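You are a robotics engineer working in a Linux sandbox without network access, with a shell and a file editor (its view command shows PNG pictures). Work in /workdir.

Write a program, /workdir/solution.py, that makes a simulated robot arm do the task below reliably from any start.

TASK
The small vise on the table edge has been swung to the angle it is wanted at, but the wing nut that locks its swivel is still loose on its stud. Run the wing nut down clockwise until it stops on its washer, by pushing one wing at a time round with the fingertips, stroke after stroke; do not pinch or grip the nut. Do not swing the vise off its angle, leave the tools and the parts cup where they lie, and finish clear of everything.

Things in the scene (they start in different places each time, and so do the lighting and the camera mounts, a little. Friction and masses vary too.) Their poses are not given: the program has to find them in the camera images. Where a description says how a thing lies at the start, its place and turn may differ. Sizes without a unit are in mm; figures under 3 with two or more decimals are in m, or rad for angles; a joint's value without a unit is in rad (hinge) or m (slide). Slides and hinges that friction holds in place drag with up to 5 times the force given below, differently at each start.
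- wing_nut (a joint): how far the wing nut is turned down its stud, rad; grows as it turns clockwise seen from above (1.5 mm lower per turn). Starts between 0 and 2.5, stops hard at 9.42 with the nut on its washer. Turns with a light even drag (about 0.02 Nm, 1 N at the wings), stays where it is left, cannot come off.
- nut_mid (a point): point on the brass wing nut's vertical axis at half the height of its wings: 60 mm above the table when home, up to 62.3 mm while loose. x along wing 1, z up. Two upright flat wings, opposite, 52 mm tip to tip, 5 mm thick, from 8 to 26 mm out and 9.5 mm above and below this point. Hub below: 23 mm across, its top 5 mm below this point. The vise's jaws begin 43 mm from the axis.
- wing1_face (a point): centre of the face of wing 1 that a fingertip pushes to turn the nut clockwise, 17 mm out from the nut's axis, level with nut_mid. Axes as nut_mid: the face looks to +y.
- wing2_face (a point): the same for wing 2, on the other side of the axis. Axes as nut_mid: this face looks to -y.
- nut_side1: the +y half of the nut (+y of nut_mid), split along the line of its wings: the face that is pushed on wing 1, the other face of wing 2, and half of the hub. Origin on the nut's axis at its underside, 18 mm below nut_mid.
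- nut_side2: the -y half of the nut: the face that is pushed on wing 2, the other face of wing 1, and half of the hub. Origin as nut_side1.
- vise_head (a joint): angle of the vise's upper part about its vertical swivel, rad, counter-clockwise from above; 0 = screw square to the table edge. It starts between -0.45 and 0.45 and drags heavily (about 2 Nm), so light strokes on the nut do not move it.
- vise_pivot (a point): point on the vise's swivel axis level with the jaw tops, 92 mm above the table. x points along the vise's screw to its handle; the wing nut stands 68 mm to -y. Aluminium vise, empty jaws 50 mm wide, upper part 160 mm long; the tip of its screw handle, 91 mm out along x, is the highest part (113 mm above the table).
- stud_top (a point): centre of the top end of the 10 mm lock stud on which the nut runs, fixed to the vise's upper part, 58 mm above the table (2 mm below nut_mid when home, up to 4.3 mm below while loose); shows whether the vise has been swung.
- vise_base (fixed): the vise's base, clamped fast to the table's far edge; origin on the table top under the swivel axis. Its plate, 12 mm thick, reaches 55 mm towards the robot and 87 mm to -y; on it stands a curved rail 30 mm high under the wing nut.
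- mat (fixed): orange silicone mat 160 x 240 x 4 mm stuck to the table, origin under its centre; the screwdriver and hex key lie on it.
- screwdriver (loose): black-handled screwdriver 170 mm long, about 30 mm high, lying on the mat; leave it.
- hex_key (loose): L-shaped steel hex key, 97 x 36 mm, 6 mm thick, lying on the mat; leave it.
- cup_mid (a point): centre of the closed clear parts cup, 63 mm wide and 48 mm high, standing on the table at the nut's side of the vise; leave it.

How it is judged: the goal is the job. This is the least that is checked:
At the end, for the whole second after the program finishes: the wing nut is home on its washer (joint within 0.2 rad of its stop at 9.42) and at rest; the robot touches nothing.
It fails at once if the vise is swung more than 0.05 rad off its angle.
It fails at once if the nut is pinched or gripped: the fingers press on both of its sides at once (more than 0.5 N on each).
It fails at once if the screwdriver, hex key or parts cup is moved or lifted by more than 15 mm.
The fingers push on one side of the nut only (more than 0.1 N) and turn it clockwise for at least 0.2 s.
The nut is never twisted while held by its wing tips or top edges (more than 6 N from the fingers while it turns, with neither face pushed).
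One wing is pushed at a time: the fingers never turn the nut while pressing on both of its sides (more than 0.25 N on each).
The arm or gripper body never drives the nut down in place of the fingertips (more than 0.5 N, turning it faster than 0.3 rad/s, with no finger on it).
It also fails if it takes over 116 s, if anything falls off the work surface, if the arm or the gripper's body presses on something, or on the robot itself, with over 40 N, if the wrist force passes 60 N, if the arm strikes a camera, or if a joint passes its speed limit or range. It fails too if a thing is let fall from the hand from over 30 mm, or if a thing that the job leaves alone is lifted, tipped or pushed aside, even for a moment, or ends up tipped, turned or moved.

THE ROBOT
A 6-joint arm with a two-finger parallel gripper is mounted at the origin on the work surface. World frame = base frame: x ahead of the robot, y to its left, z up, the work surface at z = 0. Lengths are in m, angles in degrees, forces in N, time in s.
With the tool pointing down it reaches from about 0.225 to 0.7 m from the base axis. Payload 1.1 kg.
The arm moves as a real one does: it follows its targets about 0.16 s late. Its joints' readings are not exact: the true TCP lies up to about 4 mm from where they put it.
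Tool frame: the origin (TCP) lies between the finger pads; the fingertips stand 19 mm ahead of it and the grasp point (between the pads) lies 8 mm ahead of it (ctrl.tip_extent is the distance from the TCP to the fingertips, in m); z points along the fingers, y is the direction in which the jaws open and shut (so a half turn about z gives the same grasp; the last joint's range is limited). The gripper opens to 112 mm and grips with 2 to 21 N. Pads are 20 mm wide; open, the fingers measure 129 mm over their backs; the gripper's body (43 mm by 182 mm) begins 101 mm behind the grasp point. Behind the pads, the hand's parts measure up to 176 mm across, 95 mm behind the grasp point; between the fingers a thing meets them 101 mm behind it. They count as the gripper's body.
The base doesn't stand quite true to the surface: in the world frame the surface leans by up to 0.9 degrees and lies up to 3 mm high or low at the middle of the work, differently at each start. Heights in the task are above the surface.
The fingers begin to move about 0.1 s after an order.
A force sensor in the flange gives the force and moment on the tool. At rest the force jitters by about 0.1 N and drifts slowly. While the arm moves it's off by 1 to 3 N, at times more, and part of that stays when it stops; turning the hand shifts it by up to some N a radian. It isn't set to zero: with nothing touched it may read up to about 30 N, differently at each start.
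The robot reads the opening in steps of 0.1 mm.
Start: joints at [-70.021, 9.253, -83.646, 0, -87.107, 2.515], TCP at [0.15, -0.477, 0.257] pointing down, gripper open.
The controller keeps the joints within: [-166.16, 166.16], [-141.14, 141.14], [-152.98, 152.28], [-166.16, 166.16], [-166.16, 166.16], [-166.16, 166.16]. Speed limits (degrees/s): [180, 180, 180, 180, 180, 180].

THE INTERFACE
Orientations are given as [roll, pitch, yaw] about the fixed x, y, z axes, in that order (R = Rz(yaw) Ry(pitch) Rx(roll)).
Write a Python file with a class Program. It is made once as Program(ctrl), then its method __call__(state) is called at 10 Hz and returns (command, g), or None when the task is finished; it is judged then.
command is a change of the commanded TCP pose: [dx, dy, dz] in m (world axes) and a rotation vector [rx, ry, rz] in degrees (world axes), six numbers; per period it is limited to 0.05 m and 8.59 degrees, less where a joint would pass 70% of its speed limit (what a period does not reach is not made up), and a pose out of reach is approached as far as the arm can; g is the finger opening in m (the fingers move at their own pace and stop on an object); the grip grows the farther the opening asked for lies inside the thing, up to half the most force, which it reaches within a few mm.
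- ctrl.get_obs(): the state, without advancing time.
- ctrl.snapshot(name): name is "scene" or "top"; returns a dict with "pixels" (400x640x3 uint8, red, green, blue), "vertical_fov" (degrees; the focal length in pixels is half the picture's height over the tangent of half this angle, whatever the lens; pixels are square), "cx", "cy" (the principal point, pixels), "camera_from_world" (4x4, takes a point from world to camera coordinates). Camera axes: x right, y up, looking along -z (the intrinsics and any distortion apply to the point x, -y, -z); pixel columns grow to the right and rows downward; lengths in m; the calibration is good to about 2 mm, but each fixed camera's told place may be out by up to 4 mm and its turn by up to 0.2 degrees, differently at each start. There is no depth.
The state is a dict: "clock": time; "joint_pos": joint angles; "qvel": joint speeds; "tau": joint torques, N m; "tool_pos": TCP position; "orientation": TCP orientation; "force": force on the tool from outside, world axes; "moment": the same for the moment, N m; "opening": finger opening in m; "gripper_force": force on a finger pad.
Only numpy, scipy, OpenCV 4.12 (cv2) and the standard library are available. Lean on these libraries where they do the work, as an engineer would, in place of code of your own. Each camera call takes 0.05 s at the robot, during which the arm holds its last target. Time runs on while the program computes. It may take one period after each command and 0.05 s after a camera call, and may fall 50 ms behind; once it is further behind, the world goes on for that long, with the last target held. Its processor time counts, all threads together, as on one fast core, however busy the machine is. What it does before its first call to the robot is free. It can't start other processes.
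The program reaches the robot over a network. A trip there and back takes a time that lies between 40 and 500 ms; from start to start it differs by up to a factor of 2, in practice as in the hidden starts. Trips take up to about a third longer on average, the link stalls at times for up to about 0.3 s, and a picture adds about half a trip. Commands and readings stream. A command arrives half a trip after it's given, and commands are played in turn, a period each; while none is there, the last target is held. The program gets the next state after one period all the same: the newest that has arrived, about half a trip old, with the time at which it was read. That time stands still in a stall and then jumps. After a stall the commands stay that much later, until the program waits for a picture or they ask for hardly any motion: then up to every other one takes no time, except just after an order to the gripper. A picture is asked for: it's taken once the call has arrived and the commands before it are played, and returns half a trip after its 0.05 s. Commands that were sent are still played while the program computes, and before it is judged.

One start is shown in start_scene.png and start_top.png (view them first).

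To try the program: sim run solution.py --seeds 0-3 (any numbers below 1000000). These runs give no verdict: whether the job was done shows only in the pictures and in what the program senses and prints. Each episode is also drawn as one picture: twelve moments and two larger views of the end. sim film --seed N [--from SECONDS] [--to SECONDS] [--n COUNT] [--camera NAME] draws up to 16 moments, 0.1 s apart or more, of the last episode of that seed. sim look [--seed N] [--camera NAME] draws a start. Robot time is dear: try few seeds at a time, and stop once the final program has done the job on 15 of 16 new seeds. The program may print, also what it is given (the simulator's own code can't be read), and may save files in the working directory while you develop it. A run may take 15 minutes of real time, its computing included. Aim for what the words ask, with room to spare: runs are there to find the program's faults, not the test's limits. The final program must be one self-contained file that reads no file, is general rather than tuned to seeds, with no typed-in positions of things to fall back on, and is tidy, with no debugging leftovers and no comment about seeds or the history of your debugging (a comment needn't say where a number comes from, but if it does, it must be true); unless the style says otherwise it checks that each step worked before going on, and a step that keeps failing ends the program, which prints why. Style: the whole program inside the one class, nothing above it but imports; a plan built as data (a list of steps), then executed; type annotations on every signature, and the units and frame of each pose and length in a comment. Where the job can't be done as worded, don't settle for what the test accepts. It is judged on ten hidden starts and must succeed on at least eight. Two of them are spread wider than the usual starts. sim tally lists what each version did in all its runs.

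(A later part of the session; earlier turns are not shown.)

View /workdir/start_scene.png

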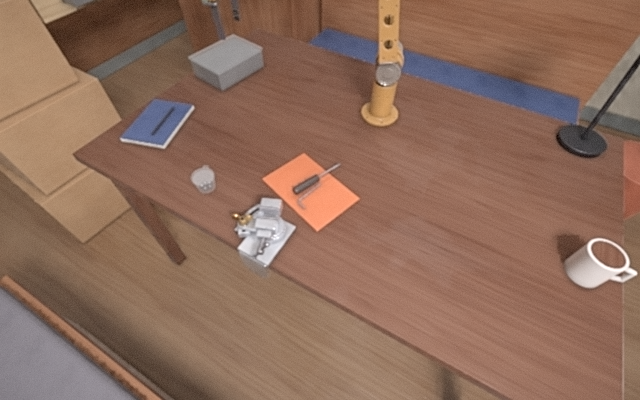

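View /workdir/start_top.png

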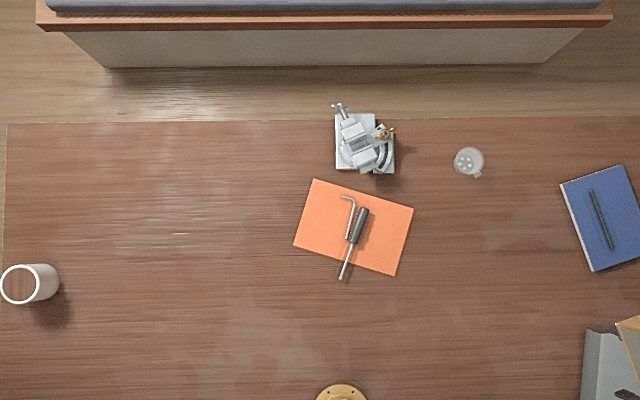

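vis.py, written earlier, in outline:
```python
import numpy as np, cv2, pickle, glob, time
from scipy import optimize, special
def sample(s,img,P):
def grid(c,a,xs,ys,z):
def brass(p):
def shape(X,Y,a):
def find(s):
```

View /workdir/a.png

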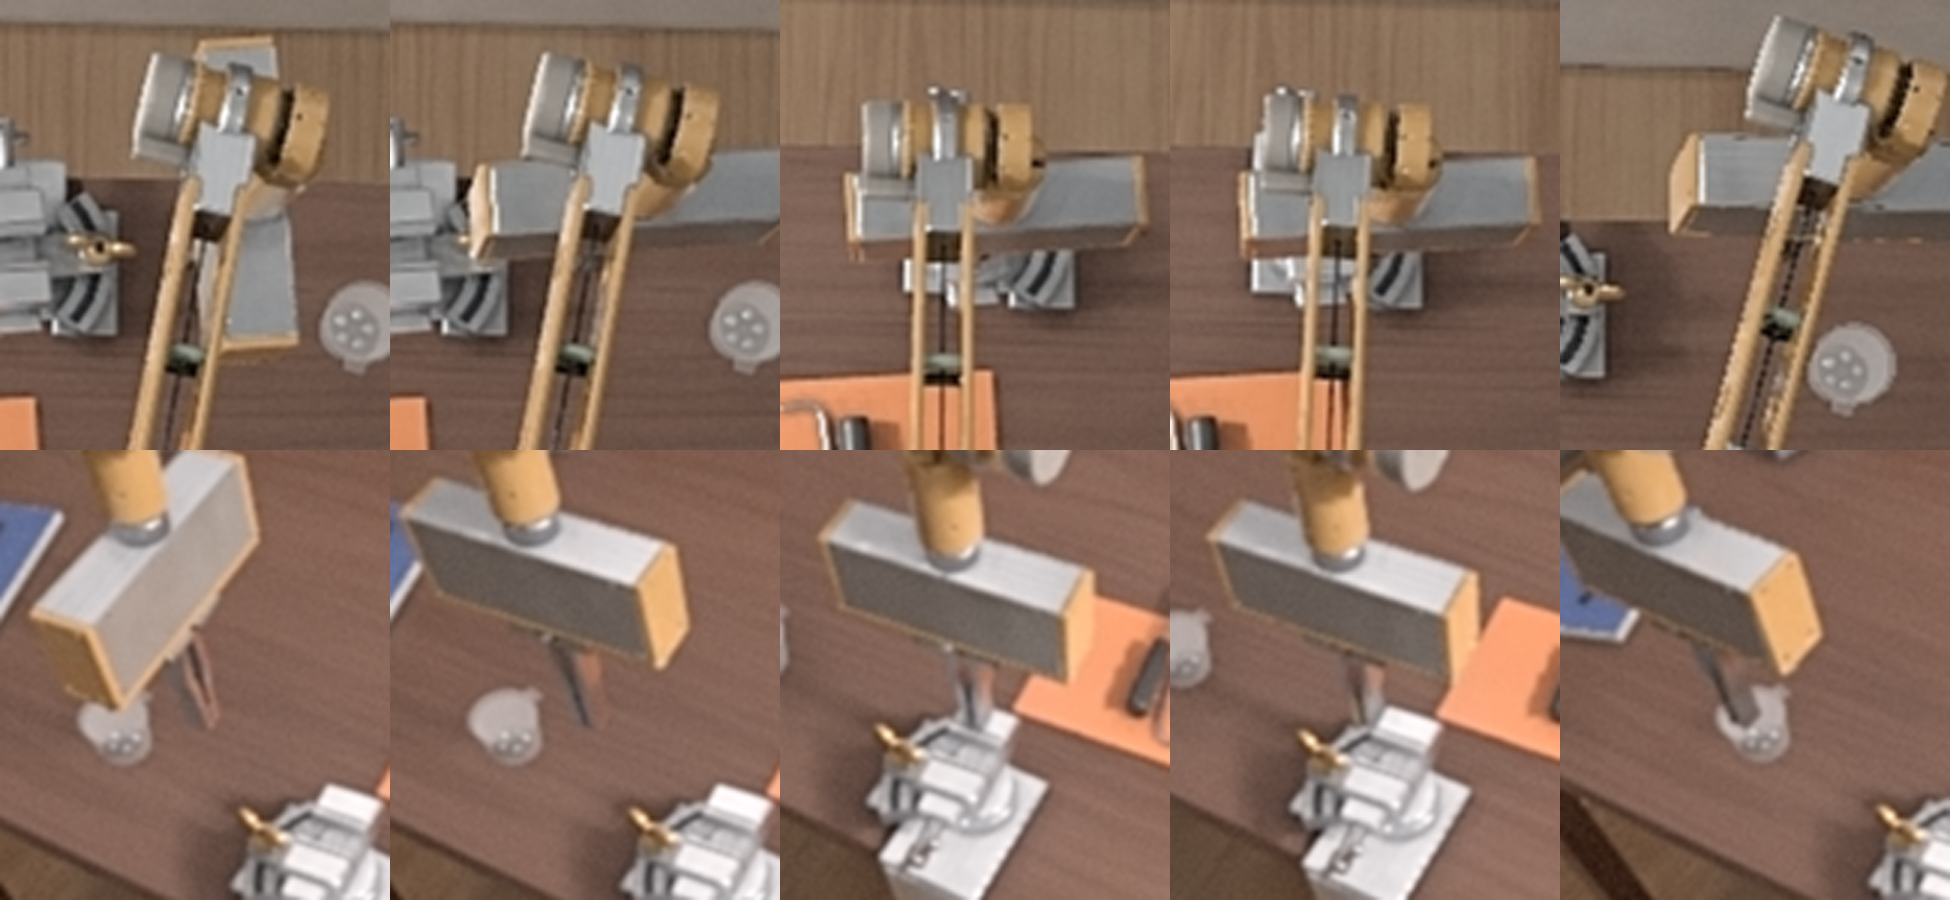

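View /workdir/pics/film_5_2.png

```bash
cd /workdir; sim film --seed 2 --camera foo; cat > prof.py <<'E'
from vis import *
S=[pickle.load(open(f,'rb'))['top'][0] for f in sorted(glob.glob('data/g_*'))]
S+=[dict(S[0],pixels=cv2.imread(f)[...,::-1].copy()) for f in sorted(glob.glob('looks/top*'))]
T=[];N=[]
for s in S:
    x,q,s1,s2,g,a,e=find(s)
    T.append(sample(s,s['pixels'],grid(x[:2],a,np.arange(.1,-.08,-.0002),np.arange(.11,-.04,-.0002),.092)))
    N.append(sample(s,s['pixels'],grid(x[:2],x[2]%np.pi,np.arange(.1,-.08,-.0002),np.arange(.11,-.04,-.0002),.062)))
o=[]
for A in (T,N):
    m=np.mean(A,0).astype('u1')
    for i in range(0,900,50):
        for j in range(0,750,50): cv2.circle(m,(j,i),2,(255,0,0) if i==500 or j==550 else (0,0,255),-1)
    o.append(m)
cv2.imwrite('a.png',np.hstack(o)[...,::-1])
E
python3 prof.py
```

View /workdir/a.png

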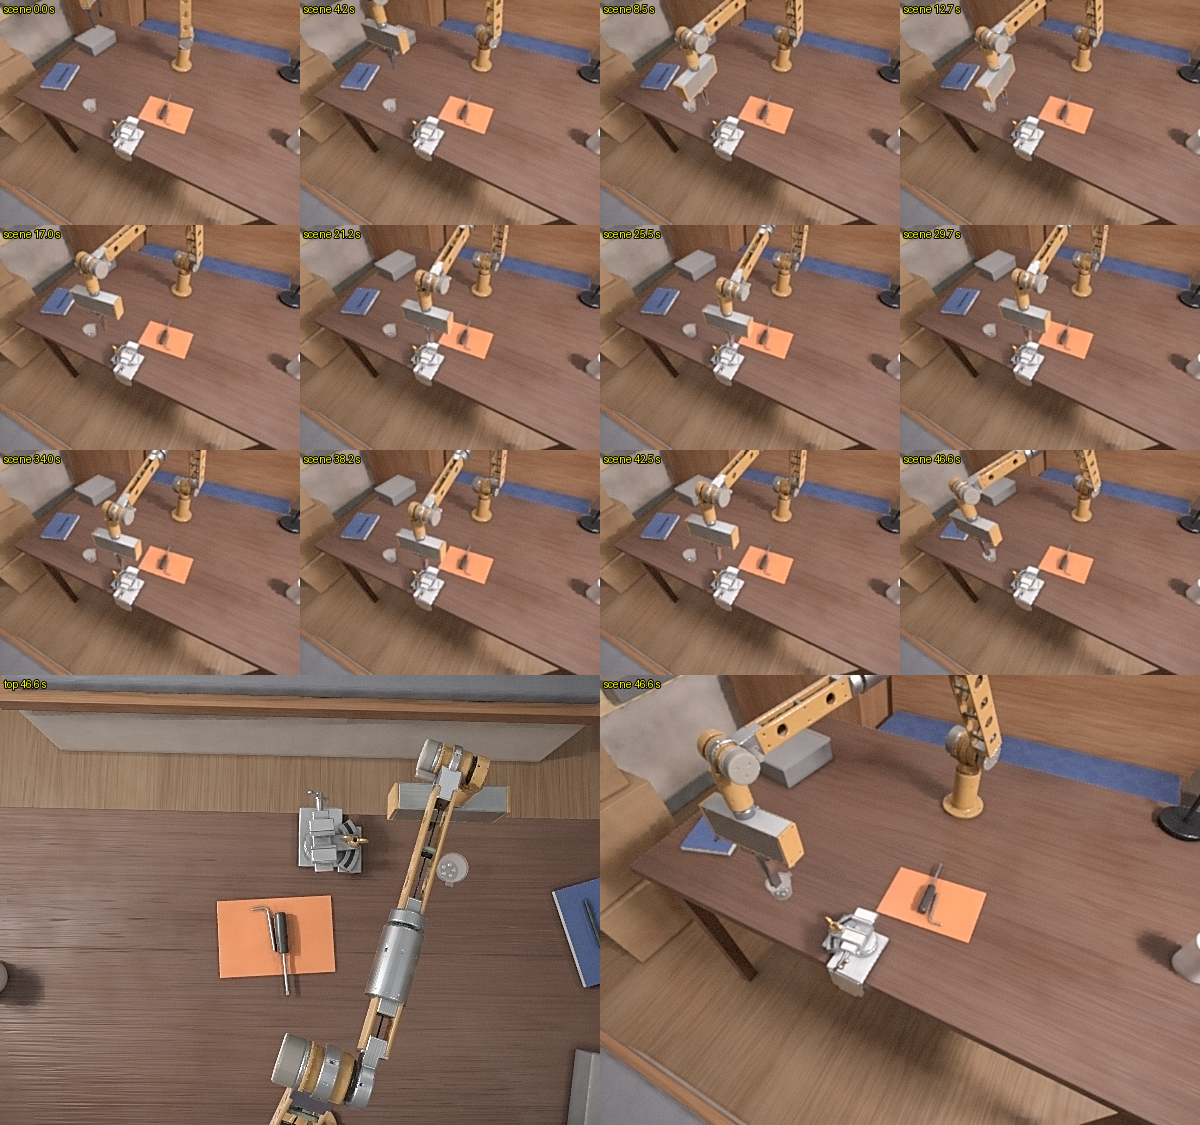

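```text
refused: cameras: scene, top
```

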